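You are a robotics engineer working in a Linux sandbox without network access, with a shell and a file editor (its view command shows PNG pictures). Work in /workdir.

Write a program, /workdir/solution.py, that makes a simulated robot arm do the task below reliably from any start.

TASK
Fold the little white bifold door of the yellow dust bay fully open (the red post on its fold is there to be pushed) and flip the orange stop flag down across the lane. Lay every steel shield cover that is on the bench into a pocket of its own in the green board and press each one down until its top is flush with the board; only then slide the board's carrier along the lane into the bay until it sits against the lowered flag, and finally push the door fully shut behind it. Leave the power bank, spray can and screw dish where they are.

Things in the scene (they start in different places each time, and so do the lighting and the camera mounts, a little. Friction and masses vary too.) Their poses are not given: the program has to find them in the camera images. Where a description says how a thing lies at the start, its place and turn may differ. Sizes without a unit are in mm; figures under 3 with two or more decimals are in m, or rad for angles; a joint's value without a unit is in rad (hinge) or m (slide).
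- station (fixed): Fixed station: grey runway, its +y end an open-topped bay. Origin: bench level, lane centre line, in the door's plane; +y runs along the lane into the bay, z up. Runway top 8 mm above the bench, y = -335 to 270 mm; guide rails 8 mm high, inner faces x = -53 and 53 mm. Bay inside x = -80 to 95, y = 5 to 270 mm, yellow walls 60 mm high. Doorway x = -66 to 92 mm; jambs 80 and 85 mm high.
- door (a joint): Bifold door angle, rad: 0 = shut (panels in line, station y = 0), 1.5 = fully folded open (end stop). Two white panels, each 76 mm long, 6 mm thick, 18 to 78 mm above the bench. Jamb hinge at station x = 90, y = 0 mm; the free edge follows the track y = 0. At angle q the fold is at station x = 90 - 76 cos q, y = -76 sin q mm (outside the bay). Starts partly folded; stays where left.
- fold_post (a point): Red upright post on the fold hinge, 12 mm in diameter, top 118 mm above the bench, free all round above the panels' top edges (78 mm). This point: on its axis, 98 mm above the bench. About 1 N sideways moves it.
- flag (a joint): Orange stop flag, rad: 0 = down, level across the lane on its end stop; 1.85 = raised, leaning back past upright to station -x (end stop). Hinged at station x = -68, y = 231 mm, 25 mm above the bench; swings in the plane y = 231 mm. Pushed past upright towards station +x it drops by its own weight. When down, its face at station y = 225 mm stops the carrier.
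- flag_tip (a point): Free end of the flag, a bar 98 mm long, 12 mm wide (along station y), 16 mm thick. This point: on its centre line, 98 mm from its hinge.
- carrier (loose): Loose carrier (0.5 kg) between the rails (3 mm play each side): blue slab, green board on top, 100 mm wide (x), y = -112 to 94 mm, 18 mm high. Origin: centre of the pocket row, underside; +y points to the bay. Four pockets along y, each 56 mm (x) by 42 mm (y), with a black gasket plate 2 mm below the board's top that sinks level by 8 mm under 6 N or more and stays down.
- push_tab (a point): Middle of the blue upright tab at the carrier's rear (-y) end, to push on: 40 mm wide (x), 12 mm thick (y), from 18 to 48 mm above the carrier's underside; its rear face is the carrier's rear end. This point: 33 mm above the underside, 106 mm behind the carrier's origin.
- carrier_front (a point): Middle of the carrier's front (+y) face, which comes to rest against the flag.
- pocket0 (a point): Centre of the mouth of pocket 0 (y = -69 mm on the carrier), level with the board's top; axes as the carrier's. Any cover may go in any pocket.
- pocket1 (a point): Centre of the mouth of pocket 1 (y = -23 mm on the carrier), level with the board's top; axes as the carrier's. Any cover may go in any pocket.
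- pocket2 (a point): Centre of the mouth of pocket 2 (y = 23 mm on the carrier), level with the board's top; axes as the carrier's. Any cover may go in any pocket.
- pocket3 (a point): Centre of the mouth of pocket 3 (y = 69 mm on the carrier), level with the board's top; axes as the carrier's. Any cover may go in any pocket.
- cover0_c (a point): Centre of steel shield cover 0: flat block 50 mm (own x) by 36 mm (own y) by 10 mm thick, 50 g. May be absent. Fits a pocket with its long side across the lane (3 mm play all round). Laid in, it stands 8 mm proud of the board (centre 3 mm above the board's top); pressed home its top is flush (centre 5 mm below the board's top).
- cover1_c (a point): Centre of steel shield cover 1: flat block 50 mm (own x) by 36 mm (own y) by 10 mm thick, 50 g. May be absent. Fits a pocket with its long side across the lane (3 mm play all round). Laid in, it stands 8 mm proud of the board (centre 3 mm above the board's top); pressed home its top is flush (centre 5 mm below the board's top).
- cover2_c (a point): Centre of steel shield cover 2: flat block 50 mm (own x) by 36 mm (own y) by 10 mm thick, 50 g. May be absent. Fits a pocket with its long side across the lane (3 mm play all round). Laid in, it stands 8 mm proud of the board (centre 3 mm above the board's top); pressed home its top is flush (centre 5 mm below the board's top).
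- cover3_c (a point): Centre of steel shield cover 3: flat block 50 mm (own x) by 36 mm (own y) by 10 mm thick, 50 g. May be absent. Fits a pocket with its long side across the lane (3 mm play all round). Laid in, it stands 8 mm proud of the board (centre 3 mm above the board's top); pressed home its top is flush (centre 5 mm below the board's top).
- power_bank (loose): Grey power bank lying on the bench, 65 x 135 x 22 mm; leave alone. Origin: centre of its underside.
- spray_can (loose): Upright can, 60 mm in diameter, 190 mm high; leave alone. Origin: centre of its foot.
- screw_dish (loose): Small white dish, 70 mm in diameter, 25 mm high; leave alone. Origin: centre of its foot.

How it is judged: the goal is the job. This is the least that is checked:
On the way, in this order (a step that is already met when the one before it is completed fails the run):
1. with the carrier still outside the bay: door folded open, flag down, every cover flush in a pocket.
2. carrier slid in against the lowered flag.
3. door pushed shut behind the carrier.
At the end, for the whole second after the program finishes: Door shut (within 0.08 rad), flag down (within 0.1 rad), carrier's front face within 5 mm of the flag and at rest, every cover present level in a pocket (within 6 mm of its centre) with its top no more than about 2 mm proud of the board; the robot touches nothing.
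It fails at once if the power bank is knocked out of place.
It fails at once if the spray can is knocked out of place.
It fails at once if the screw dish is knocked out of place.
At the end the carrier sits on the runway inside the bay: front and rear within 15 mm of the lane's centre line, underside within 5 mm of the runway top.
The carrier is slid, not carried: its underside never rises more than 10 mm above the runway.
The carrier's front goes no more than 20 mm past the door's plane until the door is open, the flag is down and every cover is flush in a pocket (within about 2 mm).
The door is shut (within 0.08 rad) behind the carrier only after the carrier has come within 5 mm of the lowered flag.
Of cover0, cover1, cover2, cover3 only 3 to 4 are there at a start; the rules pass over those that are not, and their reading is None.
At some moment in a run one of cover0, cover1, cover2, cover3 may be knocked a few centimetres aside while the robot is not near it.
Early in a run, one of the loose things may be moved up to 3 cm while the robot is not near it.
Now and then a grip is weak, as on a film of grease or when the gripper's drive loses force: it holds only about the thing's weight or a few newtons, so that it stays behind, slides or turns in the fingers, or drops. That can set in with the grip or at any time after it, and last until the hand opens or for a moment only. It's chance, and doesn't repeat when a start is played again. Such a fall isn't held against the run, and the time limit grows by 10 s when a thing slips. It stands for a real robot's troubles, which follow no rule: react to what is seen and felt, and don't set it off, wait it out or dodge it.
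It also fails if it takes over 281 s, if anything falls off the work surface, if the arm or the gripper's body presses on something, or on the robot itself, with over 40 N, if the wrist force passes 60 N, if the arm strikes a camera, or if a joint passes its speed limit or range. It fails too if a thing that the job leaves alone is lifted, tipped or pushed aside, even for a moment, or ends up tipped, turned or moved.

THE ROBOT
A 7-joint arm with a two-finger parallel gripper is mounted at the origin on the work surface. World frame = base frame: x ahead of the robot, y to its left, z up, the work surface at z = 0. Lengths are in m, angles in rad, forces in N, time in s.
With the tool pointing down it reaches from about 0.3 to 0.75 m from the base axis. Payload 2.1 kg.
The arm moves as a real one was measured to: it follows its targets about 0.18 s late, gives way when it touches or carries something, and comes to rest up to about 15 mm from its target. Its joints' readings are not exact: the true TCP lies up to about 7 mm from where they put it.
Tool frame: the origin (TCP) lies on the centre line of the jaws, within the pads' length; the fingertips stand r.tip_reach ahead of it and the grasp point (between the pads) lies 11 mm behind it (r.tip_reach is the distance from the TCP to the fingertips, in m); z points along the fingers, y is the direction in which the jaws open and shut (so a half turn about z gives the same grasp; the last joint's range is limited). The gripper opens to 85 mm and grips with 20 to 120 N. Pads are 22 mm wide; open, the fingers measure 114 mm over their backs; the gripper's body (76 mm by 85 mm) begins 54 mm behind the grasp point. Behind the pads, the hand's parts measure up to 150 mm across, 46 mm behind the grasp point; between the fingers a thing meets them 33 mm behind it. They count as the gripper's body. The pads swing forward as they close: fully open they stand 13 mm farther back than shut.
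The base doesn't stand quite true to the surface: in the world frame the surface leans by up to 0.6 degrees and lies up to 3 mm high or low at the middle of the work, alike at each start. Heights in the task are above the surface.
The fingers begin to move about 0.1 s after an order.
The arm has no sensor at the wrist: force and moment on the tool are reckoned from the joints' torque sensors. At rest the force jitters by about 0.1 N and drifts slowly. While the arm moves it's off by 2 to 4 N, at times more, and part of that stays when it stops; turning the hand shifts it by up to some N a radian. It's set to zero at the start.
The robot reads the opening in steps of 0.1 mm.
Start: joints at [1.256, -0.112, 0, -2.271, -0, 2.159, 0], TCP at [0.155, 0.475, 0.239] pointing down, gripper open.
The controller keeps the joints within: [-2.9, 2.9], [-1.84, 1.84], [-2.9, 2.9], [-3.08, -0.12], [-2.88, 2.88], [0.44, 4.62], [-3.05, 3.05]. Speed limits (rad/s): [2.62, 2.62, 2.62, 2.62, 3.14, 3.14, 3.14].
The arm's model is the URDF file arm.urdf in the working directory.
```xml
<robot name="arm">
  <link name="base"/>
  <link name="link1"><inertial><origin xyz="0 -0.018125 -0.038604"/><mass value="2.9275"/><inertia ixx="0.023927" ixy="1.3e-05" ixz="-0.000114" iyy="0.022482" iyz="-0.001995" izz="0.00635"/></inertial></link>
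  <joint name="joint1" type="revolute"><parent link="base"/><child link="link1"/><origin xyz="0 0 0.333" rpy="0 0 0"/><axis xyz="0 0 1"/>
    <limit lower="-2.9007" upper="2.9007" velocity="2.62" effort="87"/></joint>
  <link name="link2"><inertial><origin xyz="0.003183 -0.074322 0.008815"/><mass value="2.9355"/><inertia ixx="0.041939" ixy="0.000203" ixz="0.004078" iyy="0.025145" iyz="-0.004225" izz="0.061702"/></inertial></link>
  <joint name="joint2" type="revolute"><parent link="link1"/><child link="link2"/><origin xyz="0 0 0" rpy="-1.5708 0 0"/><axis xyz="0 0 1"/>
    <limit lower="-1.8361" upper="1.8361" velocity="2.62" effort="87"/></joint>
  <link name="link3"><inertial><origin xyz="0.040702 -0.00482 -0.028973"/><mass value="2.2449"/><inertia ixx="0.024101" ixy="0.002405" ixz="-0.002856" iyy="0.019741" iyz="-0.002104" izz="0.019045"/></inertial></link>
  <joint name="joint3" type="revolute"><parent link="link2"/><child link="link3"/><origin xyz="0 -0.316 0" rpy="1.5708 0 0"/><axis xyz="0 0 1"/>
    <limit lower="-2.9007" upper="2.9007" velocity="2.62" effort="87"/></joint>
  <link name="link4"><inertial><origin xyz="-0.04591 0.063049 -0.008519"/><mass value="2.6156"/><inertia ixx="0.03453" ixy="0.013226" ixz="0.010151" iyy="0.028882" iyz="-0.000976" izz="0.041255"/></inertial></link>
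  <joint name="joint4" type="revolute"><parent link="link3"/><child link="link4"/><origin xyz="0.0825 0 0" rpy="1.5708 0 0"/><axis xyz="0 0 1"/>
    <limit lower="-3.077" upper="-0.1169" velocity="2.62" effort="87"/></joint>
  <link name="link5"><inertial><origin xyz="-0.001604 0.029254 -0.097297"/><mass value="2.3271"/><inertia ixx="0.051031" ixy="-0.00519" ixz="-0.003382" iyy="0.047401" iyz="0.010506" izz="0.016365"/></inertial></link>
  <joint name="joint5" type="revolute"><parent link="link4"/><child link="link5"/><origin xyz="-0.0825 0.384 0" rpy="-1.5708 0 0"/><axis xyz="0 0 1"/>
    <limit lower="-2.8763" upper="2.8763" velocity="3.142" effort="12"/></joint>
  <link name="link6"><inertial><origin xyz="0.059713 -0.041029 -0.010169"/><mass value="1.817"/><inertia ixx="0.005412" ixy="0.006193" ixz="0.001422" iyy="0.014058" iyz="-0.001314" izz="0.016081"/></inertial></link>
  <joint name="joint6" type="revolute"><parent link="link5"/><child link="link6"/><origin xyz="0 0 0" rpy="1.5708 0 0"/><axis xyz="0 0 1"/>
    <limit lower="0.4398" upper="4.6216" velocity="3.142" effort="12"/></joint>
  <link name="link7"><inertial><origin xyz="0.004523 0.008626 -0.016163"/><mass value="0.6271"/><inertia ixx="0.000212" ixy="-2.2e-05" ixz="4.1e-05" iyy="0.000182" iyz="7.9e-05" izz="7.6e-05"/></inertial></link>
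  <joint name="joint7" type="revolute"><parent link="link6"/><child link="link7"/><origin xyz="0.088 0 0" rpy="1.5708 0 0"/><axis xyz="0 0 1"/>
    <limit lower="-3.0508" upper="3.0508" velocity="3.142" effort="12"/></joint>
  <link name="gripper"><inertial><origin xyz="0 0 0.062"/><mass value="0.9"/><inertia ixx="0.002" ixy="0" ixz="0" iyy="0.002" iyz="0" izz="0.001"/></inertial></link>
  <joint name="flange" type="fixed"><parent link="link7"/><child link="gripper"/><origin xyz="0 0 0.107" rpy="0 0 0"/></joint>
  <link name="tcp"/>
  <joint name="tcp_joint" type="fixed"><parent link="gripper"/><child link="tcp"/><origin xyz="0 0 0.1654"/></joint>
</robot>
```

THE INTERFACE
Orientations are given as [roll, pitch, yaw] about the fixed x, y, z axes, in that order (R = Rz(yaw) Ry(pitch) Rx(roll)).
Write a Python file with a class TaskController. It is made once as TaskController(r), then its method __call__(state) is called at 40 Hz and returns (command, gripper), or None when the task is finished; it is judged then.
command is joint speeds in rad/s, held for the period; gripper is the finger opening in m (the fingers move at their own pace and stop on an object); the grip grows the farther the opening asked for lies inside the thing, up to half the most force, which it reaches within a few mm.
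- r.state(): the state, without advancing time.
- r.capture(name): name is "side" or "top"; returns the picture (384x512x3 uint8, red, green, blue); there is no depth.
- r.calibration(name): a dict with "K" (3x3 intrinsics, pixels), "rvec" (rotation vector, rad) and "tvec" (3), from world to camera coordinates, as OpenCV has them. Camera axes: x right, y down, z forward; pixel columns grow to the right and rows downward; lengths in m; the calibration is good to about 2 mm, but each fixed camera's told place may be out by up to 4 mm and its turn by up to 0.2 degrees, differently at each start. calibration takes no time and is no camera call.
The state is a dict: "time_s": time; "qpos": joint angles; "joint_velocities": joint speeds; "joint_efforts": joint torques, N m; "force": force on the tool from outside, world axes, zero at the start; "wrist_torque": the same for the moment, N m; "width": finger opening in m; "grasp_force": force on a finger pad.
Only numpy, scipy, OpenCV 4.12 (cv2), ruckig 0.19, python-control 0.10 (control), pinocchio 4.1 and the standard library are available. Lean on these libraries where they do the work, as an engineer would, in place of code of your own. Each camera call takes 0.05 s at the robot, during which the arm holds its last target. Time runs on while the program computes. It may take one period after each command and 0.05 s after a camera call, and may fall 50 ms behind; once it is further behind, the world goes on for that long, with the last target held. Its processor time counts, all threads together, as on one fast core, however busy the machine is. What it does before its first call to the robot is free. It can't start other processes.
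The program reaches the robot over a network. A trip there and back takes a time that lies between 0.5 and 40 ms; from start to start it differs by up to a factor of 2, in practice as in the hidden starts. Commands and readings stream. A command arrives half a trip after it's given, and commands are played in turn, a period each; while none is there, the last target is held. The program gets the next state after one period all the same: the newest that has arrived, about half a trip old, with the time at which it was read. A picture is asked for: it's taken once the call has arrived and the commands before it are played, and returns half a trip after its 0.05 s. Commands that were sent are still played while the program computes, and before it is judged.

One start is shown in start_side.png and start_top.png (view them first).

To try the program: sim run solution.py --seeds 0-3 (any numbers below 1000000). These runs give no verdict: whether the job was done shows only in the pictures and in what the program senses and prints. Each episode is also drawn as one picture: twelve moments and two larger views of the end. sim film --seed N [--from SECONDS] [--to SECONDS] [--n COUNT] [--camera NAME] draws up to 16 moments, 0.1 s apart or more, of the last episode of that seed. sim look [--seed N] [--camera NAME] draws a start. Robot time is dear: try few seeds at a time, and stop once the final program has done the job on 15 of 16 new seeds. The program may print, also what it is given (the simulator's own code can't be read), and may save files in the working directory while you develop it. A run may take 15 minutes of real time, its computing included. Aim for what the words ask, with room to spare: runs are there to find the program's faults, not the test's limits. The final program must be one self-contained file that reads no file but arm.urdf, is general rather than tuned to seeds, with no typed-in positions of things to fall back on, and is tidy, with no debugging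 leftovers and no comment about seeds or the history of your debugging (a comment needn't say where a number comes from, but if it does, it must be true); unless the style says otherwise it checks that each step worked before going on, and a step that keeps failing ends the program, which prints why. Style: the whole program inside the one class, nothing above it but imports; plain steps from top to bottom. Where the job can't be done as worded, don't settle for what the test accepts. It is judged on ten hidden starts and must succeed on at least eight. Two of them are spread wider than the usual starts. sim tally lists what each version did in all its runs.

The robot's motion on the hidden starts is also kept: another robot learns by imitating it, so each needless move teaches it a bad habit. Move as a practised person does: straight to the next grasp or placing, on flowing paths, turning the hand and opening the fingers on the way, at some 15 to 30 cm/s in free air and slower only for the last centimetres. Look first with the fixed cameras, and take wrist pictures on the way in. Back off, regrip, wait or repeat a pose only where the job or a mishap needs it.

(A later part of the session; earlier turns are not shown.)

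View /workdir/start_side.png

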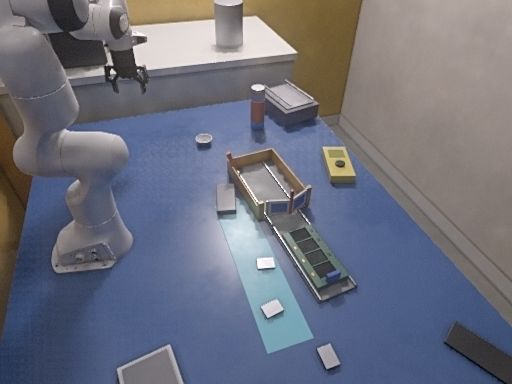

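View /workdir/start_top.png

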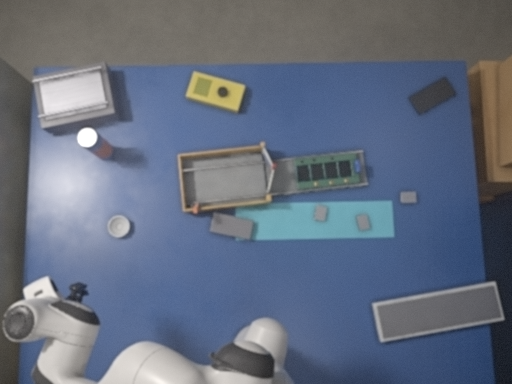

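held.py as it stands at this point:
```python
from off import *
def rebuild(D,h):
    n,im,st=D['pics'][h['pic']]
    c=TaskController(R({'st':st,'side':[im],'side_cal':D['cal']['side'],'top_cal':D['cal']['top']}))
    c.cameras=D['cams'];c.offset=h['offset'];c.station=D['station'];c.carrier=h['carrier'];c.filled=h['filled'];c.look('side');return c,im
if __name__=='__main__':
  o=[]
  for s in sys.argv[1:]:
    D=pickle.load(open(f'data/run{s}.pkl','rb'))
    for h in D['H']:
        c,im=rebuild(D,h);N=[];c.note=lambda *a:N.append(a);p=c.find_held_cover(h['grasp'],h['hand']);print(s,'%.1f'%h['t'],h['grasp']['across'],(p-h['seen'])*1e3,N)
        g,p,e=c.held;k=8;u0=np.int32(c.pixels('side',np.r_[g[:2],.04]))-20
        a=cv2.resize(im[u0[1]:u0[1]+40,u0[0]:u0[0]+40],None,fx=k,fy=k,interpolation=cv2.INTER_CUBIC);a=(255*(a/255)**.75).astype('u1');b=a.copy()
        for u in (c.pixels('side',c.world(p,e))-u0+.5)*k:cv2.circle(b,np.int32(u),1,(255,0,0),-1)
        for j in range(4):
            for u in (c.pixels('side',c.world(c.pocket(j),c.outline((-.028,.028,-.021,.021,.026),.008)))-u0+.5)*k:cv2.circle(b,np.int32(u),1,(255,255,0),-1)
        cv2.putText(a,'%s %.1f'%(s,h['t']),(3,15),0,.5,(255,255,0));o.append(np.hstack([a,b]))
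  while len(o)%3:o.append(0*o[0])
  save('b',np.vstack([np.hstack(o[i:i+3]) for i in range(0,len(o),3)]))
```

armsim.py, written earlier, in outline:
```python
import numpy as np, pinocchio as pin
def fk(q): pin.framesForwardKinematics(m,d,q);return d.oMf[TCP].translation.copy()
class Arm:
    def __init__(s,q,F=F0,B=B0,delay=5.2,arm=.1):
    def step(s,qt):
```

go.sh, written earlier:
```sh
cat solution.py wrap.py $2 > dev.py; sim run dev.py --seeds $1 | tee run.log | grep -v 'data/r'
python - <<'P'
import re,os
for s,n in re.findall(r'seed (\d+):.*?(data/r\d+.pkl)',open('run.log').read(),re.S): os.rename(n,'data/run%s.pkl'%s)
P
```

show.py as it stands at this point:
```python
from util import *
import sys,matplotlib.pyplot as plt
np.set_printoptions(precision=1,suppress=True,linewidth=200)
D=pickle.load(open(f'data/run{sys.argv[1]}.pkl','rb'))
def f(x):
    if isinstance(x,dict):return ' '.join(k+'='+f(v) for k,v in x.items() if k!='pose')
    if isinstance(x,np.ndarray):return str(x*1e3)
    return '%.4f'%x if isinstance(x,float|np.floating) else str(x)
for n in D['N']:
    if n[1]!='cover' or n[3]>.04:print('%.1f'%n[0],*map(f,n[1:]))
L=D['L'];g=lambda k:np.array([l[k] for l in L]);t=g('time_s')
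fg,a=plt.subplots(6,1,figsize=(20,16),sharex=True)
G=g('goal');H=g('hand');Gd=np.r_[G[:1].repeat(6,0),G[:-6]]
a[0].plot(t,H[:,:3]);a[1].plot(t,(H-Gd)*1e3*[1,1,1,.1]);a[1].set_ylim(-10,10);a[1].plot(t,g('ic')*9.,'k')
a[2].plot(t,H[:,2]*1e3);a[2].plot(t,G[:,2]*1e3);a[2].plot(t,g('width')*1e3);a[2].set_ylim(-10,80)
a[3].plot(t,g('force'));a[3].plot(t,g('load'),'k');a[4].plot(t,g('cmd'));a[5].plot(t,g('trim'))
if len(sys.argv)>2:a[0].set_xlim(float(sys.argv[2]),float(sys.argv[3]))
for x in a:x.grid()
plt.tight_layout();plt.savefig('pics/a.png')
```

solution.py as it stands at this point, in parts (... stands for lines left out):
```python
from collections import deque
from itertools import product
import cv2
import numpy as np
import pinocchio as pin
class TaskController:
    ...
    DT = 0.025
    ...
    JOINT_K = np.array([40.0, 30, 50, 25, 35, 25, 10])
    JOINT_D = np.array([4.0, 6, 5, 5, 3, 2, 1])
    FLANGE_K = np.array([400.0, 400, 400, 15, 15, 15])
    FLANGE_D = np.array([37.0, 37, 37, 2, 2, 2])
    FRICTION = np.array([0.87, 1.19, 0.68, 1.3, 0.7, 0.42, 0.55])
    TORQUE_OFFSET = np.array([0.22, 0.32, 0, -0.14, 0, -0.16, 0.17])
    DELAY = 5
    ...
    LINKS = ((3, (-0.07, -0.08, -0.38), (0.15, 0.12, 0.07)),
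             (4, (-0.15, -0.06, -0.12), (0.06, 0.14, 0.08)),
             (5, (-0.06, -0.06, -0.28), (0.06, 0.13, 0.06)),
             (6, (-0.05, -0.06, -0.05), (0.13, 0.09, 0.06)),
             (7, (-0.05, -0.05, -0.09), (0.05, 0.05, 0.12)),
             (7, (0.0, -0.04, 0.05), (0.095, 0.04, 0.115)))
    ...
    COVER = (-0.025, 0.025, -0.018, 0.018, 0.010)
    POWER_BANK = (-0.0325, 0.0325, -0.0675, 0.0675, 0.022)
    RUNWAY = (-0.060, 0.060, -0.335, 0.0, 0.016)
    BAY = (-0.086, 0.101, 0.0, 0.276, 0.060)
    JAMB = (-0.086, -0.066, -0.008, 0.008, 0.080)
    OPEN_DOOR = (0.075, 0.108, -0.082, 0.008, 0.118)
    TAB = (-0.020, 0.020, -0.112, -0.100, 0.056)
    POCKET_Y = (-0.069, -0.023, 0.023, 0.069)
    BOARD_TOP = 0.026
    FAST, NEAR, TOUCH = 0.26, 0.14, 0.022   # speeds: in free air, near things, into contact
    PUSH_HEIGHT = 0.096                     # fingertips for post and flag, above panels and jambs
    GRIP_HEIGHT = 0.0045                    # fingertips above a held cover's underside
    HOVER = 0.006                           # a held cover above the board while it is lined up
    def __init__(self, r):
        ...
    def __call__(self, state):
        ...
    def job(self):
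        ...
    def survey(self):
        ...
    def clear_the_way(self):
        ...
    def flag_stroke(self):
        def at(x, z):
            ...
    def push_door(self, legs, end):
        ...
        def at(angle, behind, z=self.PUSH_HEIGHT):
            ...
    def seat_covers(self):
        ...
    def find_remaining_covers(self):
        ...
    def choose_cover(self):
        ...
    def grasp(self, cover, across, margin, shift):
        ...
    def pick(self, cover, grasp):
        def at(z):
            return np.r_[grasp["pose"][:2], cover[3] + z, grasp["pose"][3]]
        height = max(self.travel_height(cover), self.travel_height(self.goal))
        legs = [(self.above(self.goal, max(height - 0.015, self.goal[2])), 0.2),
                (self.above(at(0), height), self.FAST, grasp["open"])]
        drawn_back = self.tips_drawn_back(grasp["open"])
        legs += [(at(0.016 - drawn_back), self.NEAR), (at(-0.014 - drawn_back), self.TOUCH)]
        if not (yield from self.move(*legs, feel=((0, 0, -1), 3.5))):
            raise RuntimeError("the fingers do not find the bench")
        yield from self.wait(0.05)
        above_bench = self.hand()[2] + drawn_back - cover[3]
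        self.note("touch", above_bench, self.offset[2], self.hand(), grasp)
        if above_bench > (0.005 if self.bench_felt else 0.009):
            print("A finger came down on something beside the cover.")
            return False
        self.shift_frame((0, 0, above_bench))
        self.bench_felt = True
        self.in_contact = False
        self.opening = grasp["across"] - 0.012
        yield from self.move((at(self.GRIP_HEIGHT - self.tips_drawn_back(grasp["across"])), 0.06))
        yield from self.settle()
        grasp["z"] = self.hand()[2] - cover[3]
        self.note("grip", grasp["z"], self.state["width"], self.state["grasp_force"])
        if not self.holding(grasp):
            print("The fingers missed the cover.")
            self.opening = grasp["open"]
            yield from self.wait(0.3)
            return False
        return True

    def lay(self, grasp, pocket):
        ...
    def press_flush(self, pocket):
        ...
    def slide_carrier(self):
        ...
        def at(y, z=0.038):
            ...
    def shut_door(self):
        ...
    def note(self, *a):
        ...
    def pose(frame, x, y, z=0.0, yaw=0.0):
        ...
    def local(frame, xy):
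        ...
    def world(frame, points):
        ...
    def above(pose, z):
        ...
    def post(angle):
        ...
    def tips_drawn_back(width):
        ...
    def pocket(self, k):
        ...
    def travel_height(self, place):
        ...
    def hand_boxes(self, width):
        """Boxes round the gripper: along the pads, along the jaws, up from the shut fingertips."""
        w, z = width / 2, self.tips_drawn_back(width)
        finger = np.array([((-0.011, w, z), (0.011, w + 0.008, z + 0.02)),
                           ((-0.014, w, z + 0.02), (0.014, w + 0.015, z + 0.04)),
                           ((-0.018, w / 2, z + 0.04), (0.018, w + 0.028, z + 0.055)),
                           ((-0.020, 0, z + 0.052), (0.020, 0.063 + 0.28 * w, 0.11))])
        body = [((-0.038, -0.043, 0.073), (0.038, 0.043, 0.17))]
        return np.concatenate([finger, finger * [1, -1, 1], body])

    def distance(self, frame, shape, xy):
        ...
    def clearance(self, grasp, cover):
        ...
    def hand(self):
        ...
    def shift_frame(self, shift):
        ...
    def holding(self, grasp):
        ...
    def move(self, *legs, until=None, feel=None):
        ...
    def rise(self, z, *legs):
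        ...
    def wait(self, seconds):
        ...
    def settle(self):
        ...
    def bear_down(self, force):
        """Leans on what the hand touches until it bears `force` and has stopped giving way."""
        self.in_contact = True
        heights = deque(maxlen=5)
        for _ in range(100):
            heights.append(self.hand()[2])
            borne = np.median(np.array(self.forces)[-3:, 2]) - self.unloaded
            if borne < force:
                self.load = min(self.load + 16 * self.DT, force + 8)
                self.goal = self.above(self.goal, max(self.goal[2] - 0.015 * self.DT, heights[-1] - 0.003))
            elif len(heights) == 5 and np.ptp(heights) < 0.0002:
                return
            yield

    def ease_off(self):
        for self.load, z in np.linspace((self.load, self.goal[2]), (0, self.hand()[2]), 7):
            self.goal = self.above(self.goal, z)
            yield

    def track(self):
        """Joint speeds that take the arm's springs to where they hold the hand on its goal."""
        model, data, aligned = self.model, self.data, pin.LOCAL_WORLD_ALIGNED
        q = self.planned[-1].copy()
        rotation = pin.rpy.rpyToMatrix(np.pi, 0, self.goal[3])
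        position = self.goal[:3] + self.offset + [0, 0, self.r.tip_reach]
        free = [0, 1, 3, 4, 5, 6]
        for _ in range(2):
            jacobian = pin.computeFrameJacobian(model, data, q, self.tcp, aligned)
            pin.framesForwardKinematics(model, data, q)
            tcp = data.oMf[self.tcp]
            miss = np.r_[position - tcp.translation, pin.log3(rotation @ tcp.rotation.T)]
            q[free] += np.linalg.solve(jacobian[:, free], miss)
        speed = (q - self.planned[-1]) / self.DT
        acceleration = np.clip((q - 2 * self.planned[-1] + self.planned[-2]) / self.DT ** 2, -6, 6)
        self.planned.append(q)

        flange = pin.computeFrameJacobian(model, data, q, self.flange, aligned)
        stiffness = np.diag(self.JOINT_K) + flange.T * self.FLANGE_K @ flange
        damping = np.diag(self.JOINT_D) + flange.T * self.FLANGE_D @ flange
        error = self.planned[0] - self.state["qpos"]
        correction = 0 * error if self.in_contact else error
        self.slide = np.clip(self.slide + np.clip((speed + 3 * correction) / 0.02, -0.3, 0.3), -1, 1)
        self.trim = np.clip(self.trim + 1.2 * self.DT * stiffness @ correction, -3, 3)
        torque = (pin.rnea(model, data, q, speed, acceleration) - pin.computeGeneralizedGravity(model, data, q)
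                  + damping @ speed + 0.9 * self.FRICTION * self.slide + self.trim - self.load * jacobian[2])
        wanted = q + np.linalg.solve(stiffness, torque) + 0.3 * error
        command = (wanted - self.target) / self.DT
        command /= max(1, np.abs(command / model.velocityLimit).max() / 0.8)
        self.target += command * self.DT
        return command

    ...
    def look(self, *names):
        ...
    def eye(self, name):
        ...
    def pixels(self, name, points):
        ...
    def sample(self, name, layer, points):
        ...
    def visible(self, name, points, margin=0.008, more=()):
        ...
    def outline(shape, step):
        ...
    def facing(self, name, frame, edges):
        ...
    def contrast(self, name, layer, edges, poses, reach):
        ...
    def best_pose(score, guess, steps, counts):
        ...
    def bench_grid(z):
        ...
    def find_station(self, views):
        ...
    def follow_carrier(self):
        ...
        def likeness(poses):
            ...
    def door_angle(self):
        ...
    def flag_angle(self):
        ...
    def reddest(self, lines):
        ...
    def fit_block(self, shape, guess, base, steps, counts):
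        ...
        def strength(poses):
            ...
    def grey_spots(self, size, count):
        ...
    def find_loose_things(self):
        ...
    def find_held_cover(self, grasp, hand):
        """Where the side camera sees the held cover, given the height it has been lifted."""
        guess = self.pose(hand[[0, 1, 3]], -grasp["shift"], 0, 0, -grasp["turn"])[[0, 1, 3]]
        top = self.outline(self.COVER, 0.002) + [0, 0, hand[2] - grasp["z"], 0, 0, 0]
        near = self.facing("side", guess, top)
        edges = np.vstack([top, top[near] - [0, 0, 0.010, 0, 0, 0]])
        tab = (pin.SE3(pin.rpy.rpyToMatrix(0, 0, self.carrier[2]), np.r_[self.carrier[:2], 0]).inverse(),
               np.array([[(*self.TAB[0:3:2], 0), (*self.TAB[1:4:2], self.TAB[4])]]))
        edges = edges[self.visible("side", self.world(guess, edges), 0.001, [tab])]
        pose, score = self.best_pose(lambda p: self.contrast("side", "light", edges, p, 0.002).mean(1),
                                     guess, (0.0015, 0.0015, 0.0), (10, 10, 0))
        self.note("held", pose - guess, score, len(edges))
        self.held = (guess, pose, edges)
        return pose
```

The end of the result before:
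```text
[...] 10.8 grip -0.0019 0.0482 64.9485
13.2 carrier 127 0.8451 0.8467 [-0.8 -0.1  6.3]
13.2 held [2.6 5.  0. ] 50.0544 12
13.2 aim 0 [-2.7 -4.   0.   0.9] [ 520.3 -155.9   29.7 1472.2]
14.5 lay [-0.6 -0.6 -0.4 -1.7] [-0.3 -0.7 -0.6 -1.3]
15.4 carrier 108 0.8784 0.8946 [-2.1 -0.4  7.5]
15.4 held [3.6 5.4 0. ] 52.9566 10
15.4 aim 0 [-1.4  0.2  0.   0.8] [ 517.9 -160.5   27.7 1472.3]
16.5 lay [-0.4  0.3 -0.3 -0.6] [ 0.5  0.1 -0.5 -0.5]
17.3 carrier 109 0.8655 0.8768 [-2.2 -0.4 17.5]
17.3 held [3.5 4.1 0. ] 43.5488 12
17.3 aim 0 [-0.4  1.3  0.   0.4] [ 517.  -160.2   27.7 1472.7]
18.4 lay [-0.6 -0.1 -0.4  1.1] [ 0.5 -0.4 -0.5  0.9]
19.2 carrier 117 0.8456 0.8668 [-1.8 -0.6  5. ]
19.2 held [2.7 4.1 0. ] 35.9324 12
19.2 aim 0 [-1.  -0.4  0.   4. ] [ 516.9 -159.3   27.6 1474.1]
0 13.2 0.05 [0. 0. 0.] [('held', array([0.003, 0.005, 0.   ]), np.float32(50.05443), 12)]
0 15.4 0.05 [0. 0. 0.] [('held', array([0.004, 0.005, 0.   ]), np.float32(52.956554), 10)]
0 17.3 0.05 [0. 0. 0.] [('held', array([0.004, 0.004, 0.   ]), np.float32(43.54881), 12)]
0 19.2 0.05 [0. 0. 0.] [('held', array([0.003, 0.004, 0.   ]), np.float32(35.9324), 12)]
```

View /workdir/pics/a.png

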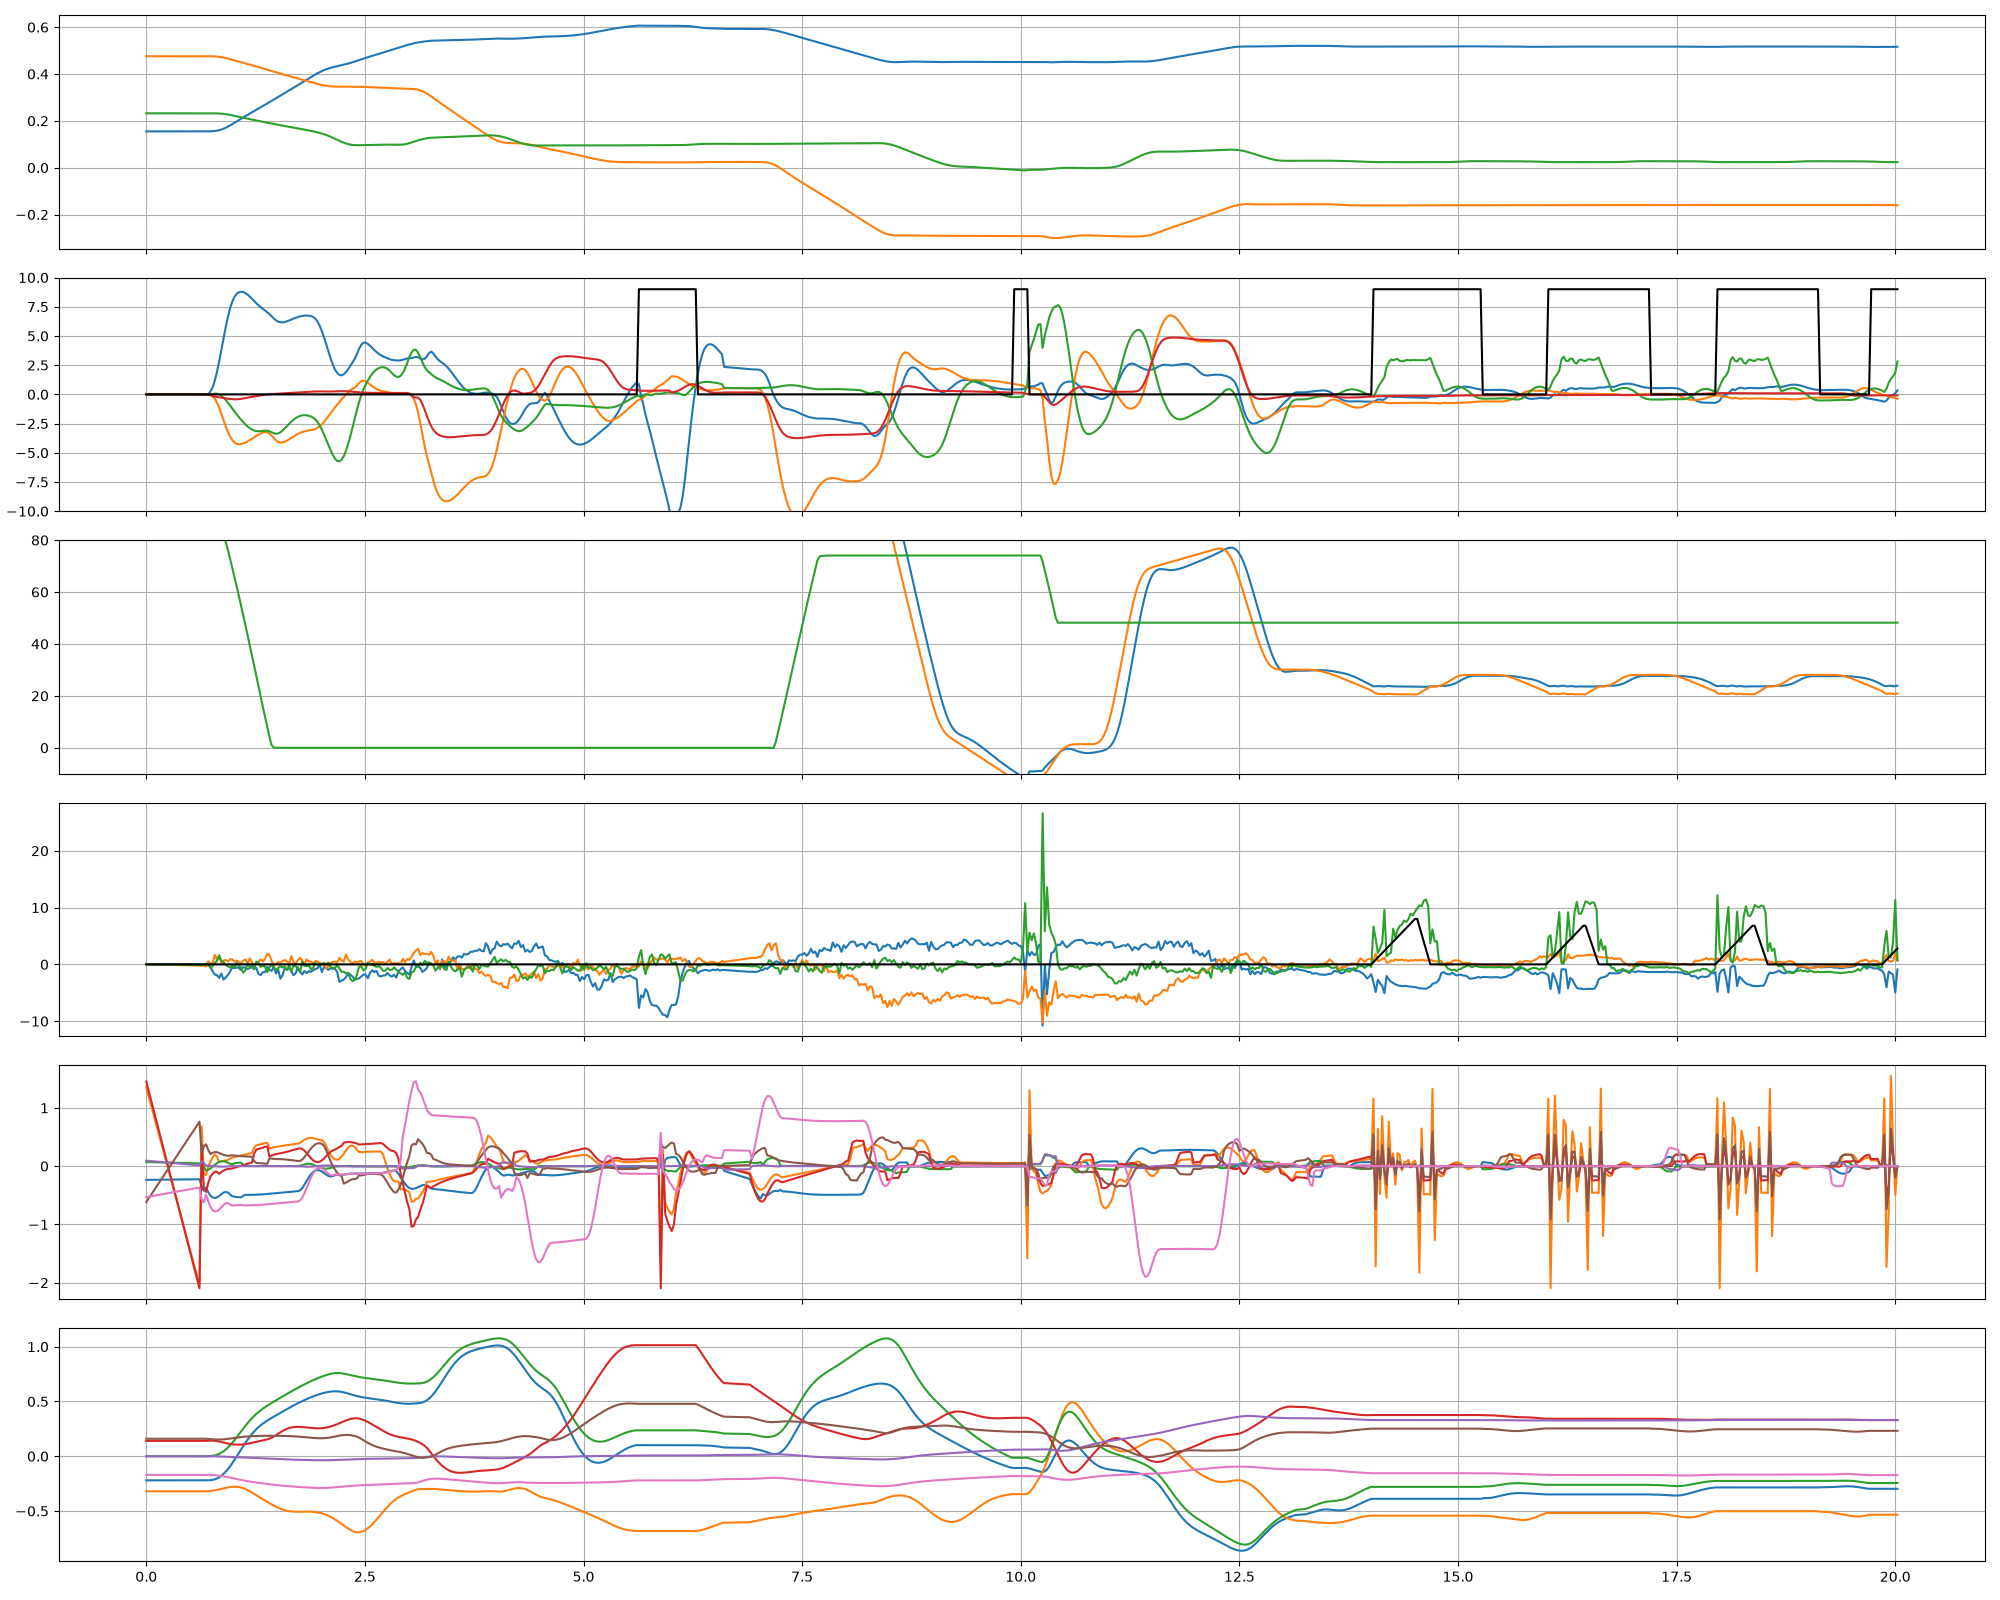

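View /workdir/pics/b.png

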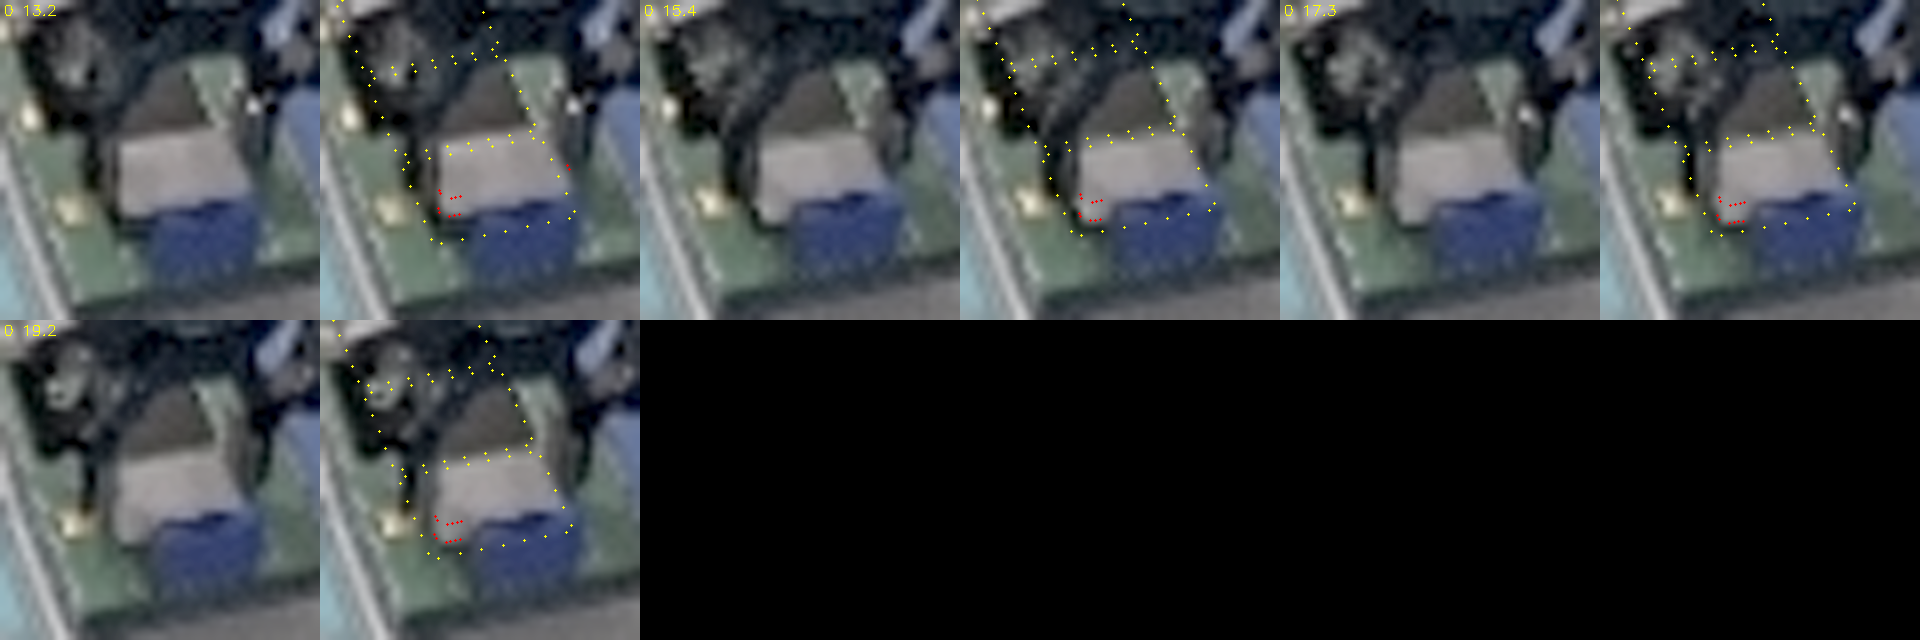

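```bash
cd /workdir; cat > ed.py <<'E'
def rep(*pairs):
    s=open('solution.py').read()
    for a,b in zip(pairs[::2],pairs[1::2]):
        assert s.count(a)==1,(s.count(a),a)
        s=s.replace(a,b)
    open('solution.py','w').write(s)
def fn(name,text):
    import re
    s=open('solution.py').read()
    a=s.index('    def %s('%name);m=re.search(r'\n\n    (def |@|# ---)',s[a:]);b=a+m.start()+1 if m else len(s)
    open('solution.py','w').write(s[:a]+text.strip('\n')+'\n'+s[b:])
E
python - <<'E'
from ed import *
rep('''        self.opening = grasp["across"] - 0.012
        yield from self.move((at(self.GRIP_HEIGHT - self.tips_drawn_back(grasp["across"])), 0.06))
        yield from self.settle()
''','''        yield from self.move((at(self.GRIP_HEIGHT - self.tips_drawn_back(grasp["across"])), 0.06))
        self.opening = grasp["across"] - 0.012
        yield from self.wait(0.42)
''',
'''        acceleration = np.clip((q - 2 * self.planned[-1] + self.planned[-2]) / self.DT ** 2, -6, 6)
        self.planned.append(q)
''','''        self.planned.append(q)
        acceleration = np.median(np.diff(self.planned, 2, axis=0)[-3:], 0) / self.DT ** 2
''',
'''        correction = 0 * error if self.in_contact else error
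''','''        correction = 0 * error if self.in_contact else error / (1 + speed @ speed / 0.1)
''',
'''self.goal = self.above(self.goal, max(self.goal[2] - 0.015 * self.DT, heights[-1] - 0.003))''','''self.goal = self.goal - [0, 0, 0.012 * self.DT, 0]''',
'''        for self.load, z in np.linspace((self.load, self.goal[2]), (0, self.hand()[2]), 7):
            self.goal = self.above(self.goal, z)
''','''        load, low, high = self.load, self.goal[2], self.hand()[2]
        for share in np.cos(np.linspace(0, np.pi / 2, 10)[1:]) ** 2:
            self.load, self.goal = share * load, self.above(self.goal, high + share * (low - high))
''',
'''((-0.018, w / 2, z + 0.04), (0.018, w + 0.028, z + 0.055)),
                           ((-0.020, 0, z + 0.052), (0.020, 0.063 + 0.28 * w, 0.11))])''','''((-0.018, w, z + 0.04), (0.018, w + 0.028, z + 0.055)),
                           ((-0.020, 0.7 * w, z + 0.052), (0.020, 0.063 + 0.28 * w, 0.11))])''',
'self.world(guess, edges), 0.001, [tab]','self.world(guess, edges), 0.0, [tab]')
E
sed -i 's/G\[:1\].repeat(6,0),G\[:-6\]/G[:1].repeat(5,0),G[:-5]/' show.py
echo "TaskController.CAP=35" > cap.py; bash go.sh 0 cap.py; python show.py 0; python held.py 0
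```

View /workdir/pics/a.png

View /workdir/pics/b.png

```text
seed 0: ran (36.34 s, 0.57 s of it while the program computed)
  peaks (forces smoothed over 0.04 s; joint_speed as a share of its limit): {'wrist_N': 16.75, 'joint_speed': 0.48}
  printed:
seed 0 drawn, picture: /workdir/pics/film_26_0.png
1 run
0.1 bank [384.3 158.6 137.5] 0.2454
0.1 cover [ 473.  -367.5  536.2] 0.3884
0.1 cover [ 423.    36.8 1267.5] 0.2241
0.1 cover [ 451.2 -292.5 1267.5] 0.2739
0.1 cover [387.2 399.    0. ] 0.0498
0.1 cover [ 419.  -190.  -422.5] 0.2305
0.1 door 0.4300 1.8500
6.7 door 1.4900 0.0500
6.7 carrier 900 0.9940 0.9940 [0. 0. 0.]
6.7 bank [384.7 159.2 137.5] 0.2147
6.7 cover [ 472.8 -367.5  552.5] 0.3912
6.7 cover [ 450.8 -292.7 1283.8] 0.2808
6.7 cover [ 423.5   36.8 1267.5] 0.2398
6.7 cover [386.5 399.3  97.5] 0.0485
6.7 cover [ 418.3 -189.5 -390. ] 0.2255
10.0 touch -0.0022 0.0000 [ 451.6 -291.8  -11.3 -285.2] across=0.0500 turn=1.5708 shift=0 open=0.0740 z=0.0042
11.0 grip 0.0042 0.0477 62.1363
13.4 carrier 146 0.7609 0.7934 [-0.6 -1.  -3.7]
13.4 held [1.1 1.5 0. ] 53.4171 59
13.4 aim 0 [-3.1 -2.7  0.  -5.7] [ 521.3 -154.8   35.2 1475.1]
14.9 lay [-0.6  0.4 -3.8 -0.2] [-0.5  0.4 -6.7 -0.2]
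17.4 press 0.0050 -0.0003
17.8 carrier 119 0.8846 0.9406 [1.2 0.7 8.8]
17.8 bank [384.8 158.6 137.5] 0.2628
17.8 cover [ 473.2 -367.2  536.2] 0.3931
17.8 cover [ 419.5 -189.5 -390. ] 0.1834
20.4 touch 0.0002 -0.0022 [ 473.5 -367.    -8.9 2106.9] across=0.0500 turn=1.5708 shift=0 open=0.0740 z=0.0042
21.4 grip 0.0042 0.0476 62.2332
23.8 carrier 134 0.9094 0.9141 [-1.2  0.4  8.7]
23.8 held [0.4 0.8 0. ] 38.2151 82
23.8 aim 1 [-2.6 -0.6  0.  -0.7] [ 527.5 -109.7   35.4 1478.8]
25.2 lay [-0.5 -0.1 -3.4 -0.3] [-0.3  0.  -6.7 -0.1]
27.7 press 0.0050 -0.0002
28.1 carrier 146 0.9034 0.9034 [0. 0. 0.]
28.1 bank [384.7 159.2 137.5] 0.1994
28.1 cover [ 423.5   36.3 1267.5] 0.2603
28.1 cover [ 418.3 -189.  -390. ] 0.1688
31.0 touch 0.0002 -0.0021 [ 418.4 -188.9   -5.  -390.9] across=0.0360 turn=0.0000 shift=0 open=0.0600 z=0.0050
31.9 grip 0.0050 0.0337 60.8755
33.9 carrier 217 0.9332 0.9374 [-0.5  0.2  3.8]
33.9 held [1.  2.5 0. ] 36.8483 63
33.9 aim 2 [-1.4 -2.5  0.  -1.9] [530.  -63.7  35.8 -90.7]
0 13.4 0.05 [0. 0. 0.] [('held', array([0.001, 0.001, 0.   ]), np.float32(53.4171), 59)]
0 23.8 0.05 [0. 0. 0.] [('held', array([0.   , 0.001, 0.   ]), np.float32(38.215145), 82)]
0 33.9 0.036 [0. 0. 0.] [('held', array([0.001, 0.002, 0.   ]), np.float32(36.84833), 63)]
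```

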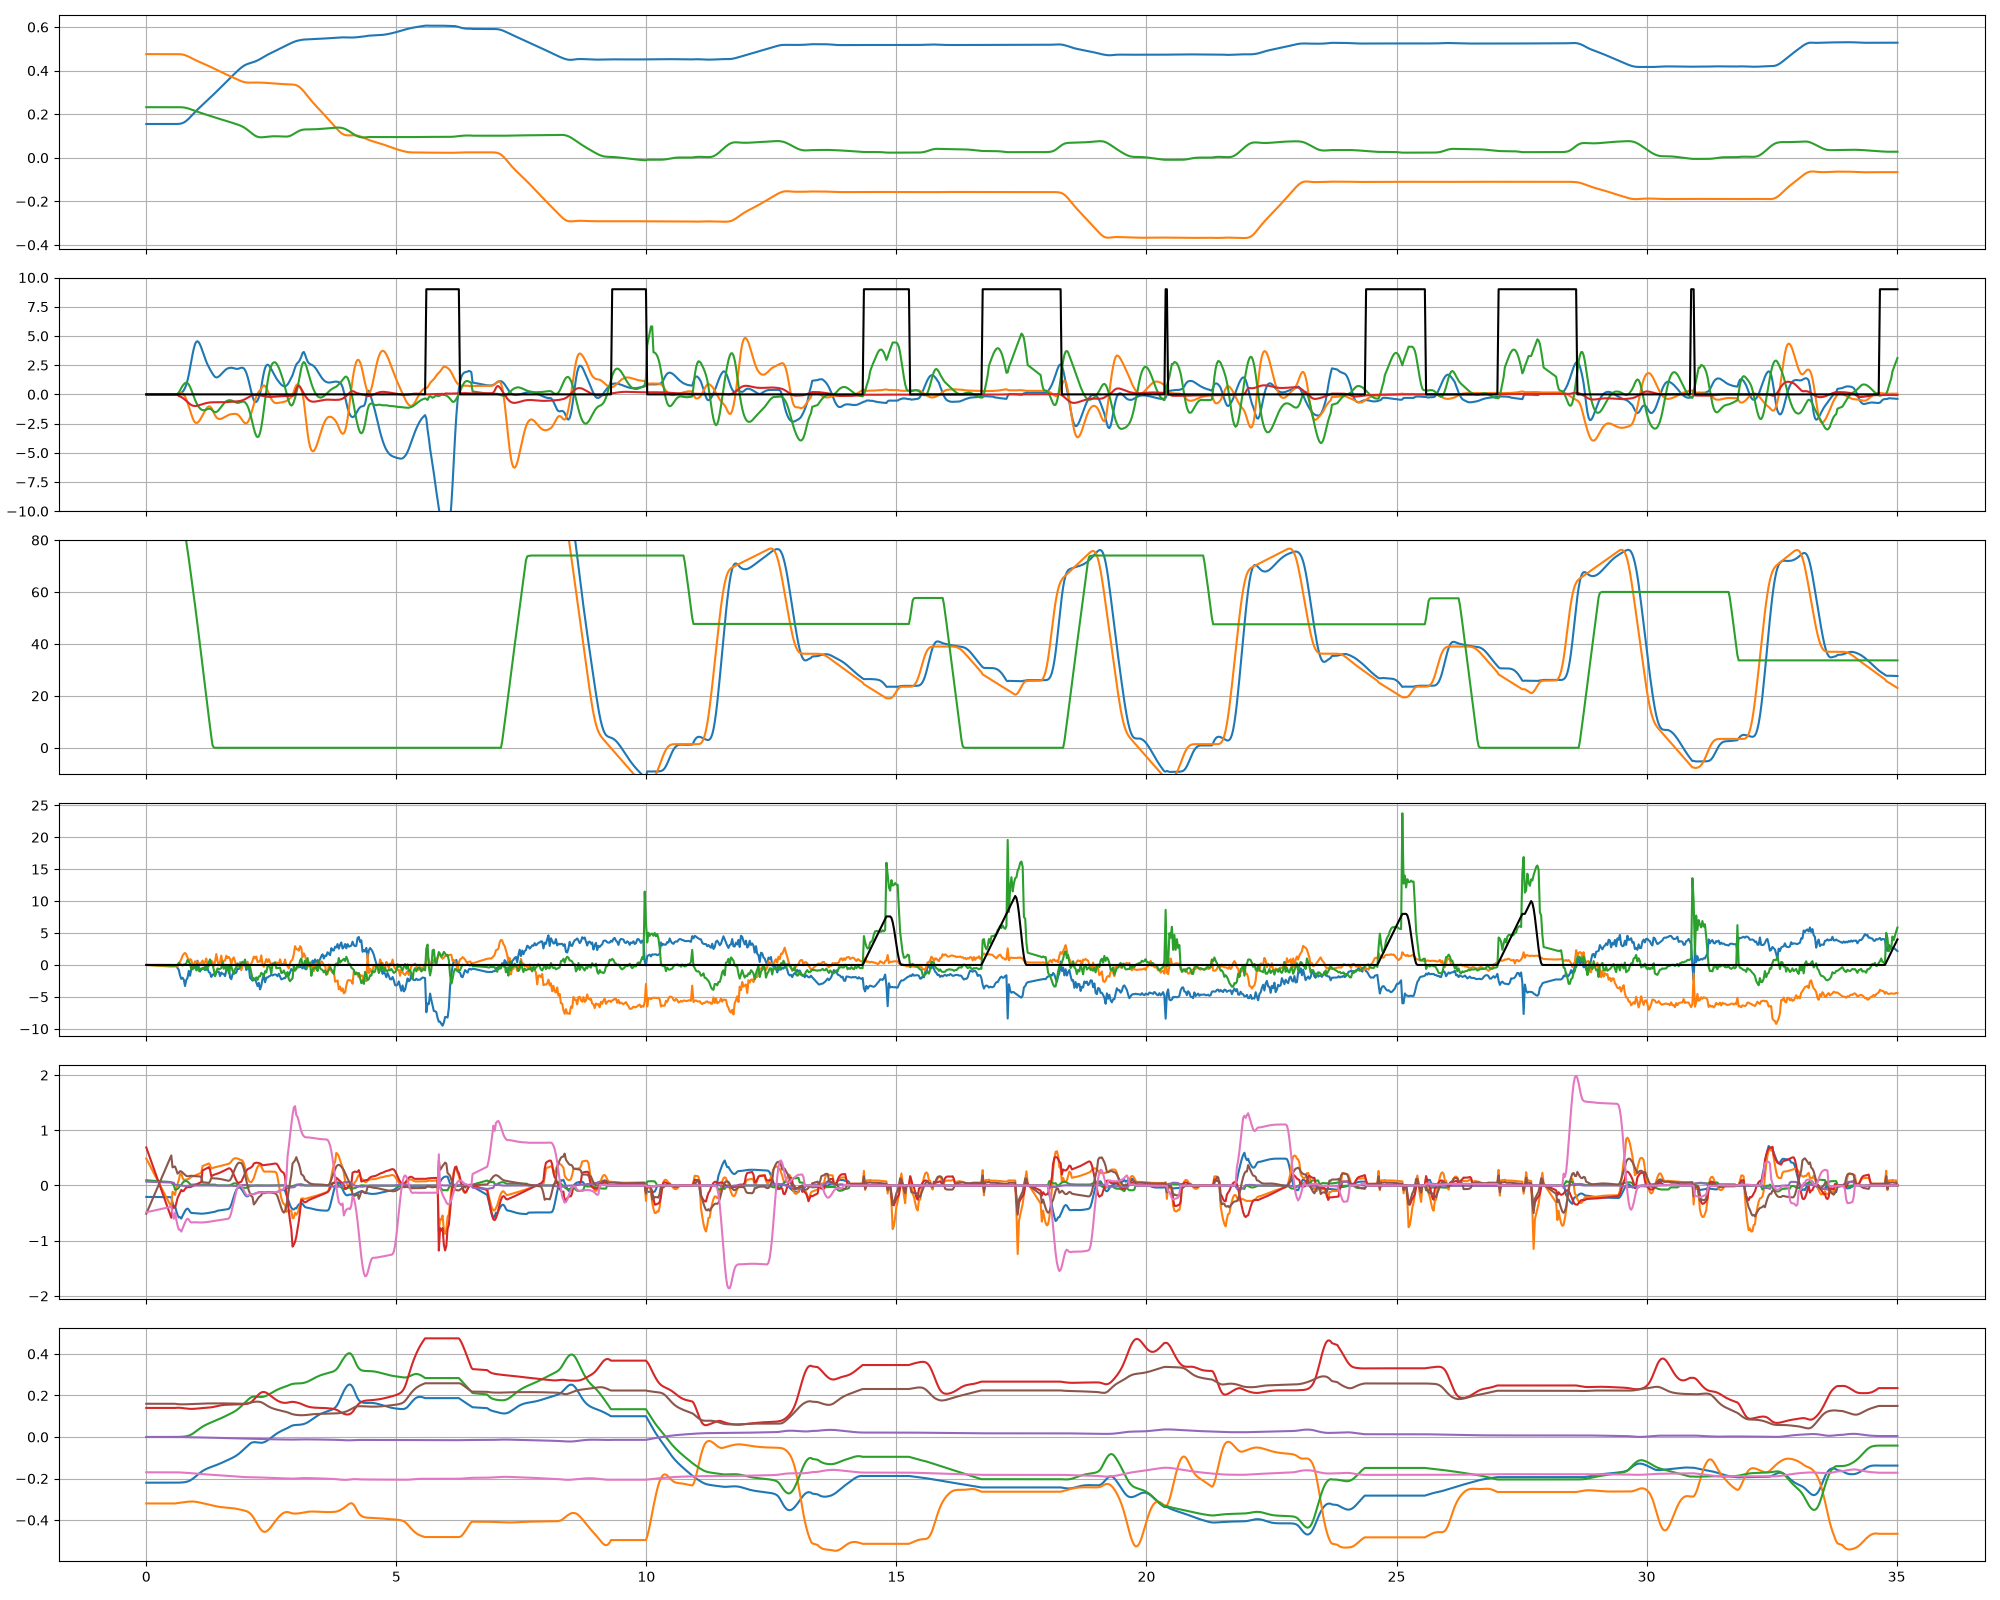

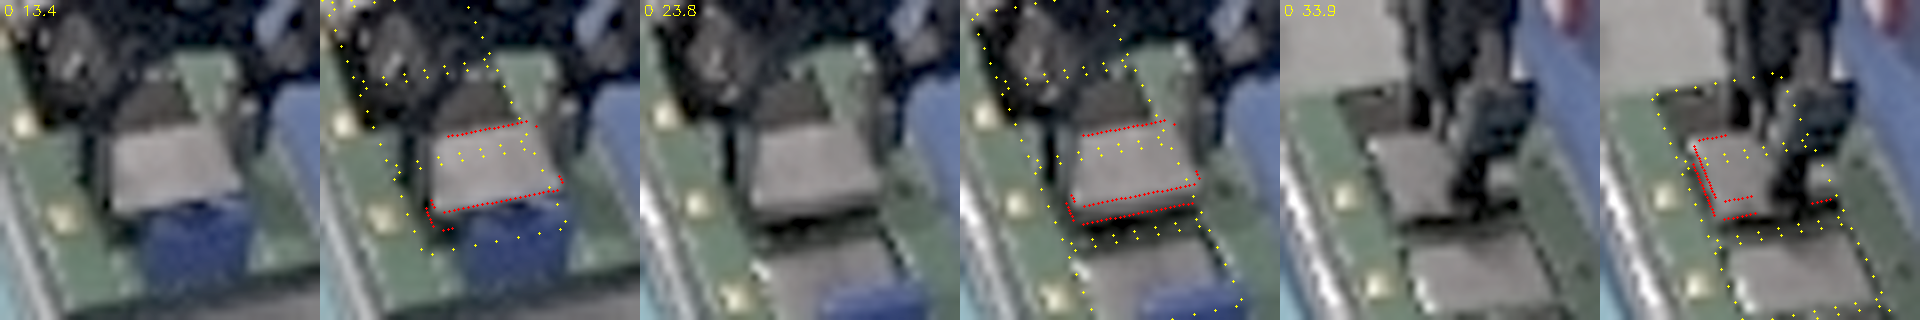

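```bash
cd /workdir; python - <<'E'
from ed import *
rep('''        speed = (q - self.planned[-1]) / self.DT
        self.planned.append(q)
        acceleration = np.median(np.diff(self.planned, 2, axis=0)[-3:], 0) / self.DT ** 2
''','''        self.planned.append(q)
        q = self.planned[-2]
        speed = (self.planned[-1] - self.planned[-3]) / (2 * self.DT)
        acceleration = np.median(np.diff(self.planned, 2, axis=0)[-3:], 0) / self.DT ** 2
''','DELAY = 5','DELAY = 6')
E
cat > tune2.py <<'E'
from armsim import *
import pickle,re
from scipy.optimize import least_squares
np.set_printoptions(precision=2,suppress=True,linewidth=150)
D=pickle.load(open('data/run0.pkl','rb'));L=D['L']
qt=L[0]['qpos']+np.cumsum([l['cmd'] for l in L],0)*.025
t=np.array([l['time_s'] for l in L]);q=np.array([l['qpos'] for l in L]);v=np.array([l['joint_velocities'] for l in L])
segs=[(.7,4),(6.9,9.6),(11.1,13.2),(18,20),(21.5,23.6),(28.3,30.5),(32,33.7)]
def res(x):
    o=[]
    for a,b in segs:
        I=np.where((t>a)&(t<b))[0];I=I[I>1];A=Arm(q[I[0]],x[:7],x[7:14]-1,x[14],x[15]-1);A.v=v[I[0]].copy();A.h=[qt[max(k,0)] for k in range(I[0]-9,I[0])]
        for i in I:o.append(A.q-q[i]);A.step(qt[i])
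    return np.ravel(o)*1e3
x=np.r_[F0,B0+1,4.8,1.05];print(res(x).reshape(-1,7).std(0))
r=least_squares(res,x,diff_step=2e-2,max_nfev=8,loss='soft_l1',x_scale=.1);print(r.x[:7],r.x[7:14]-1,r.x[14],r.x[15]-1,r.fun.reshape(-1,7).std(0))
E
python tune2.py
```

```text
[3.21 2.62 2.65 2.8  0.49 3.15 8.67]
[0.85 1.18 0.7  1.26 0.7  0.45 0.56] [ 0.2   0.31 -0.   -0.15  0.   -0.16  0.16] 4.812425543268684 -0.003136067018093547 [2.91 2.12 2.71 2.23 0.05 2.78 4.75]
```

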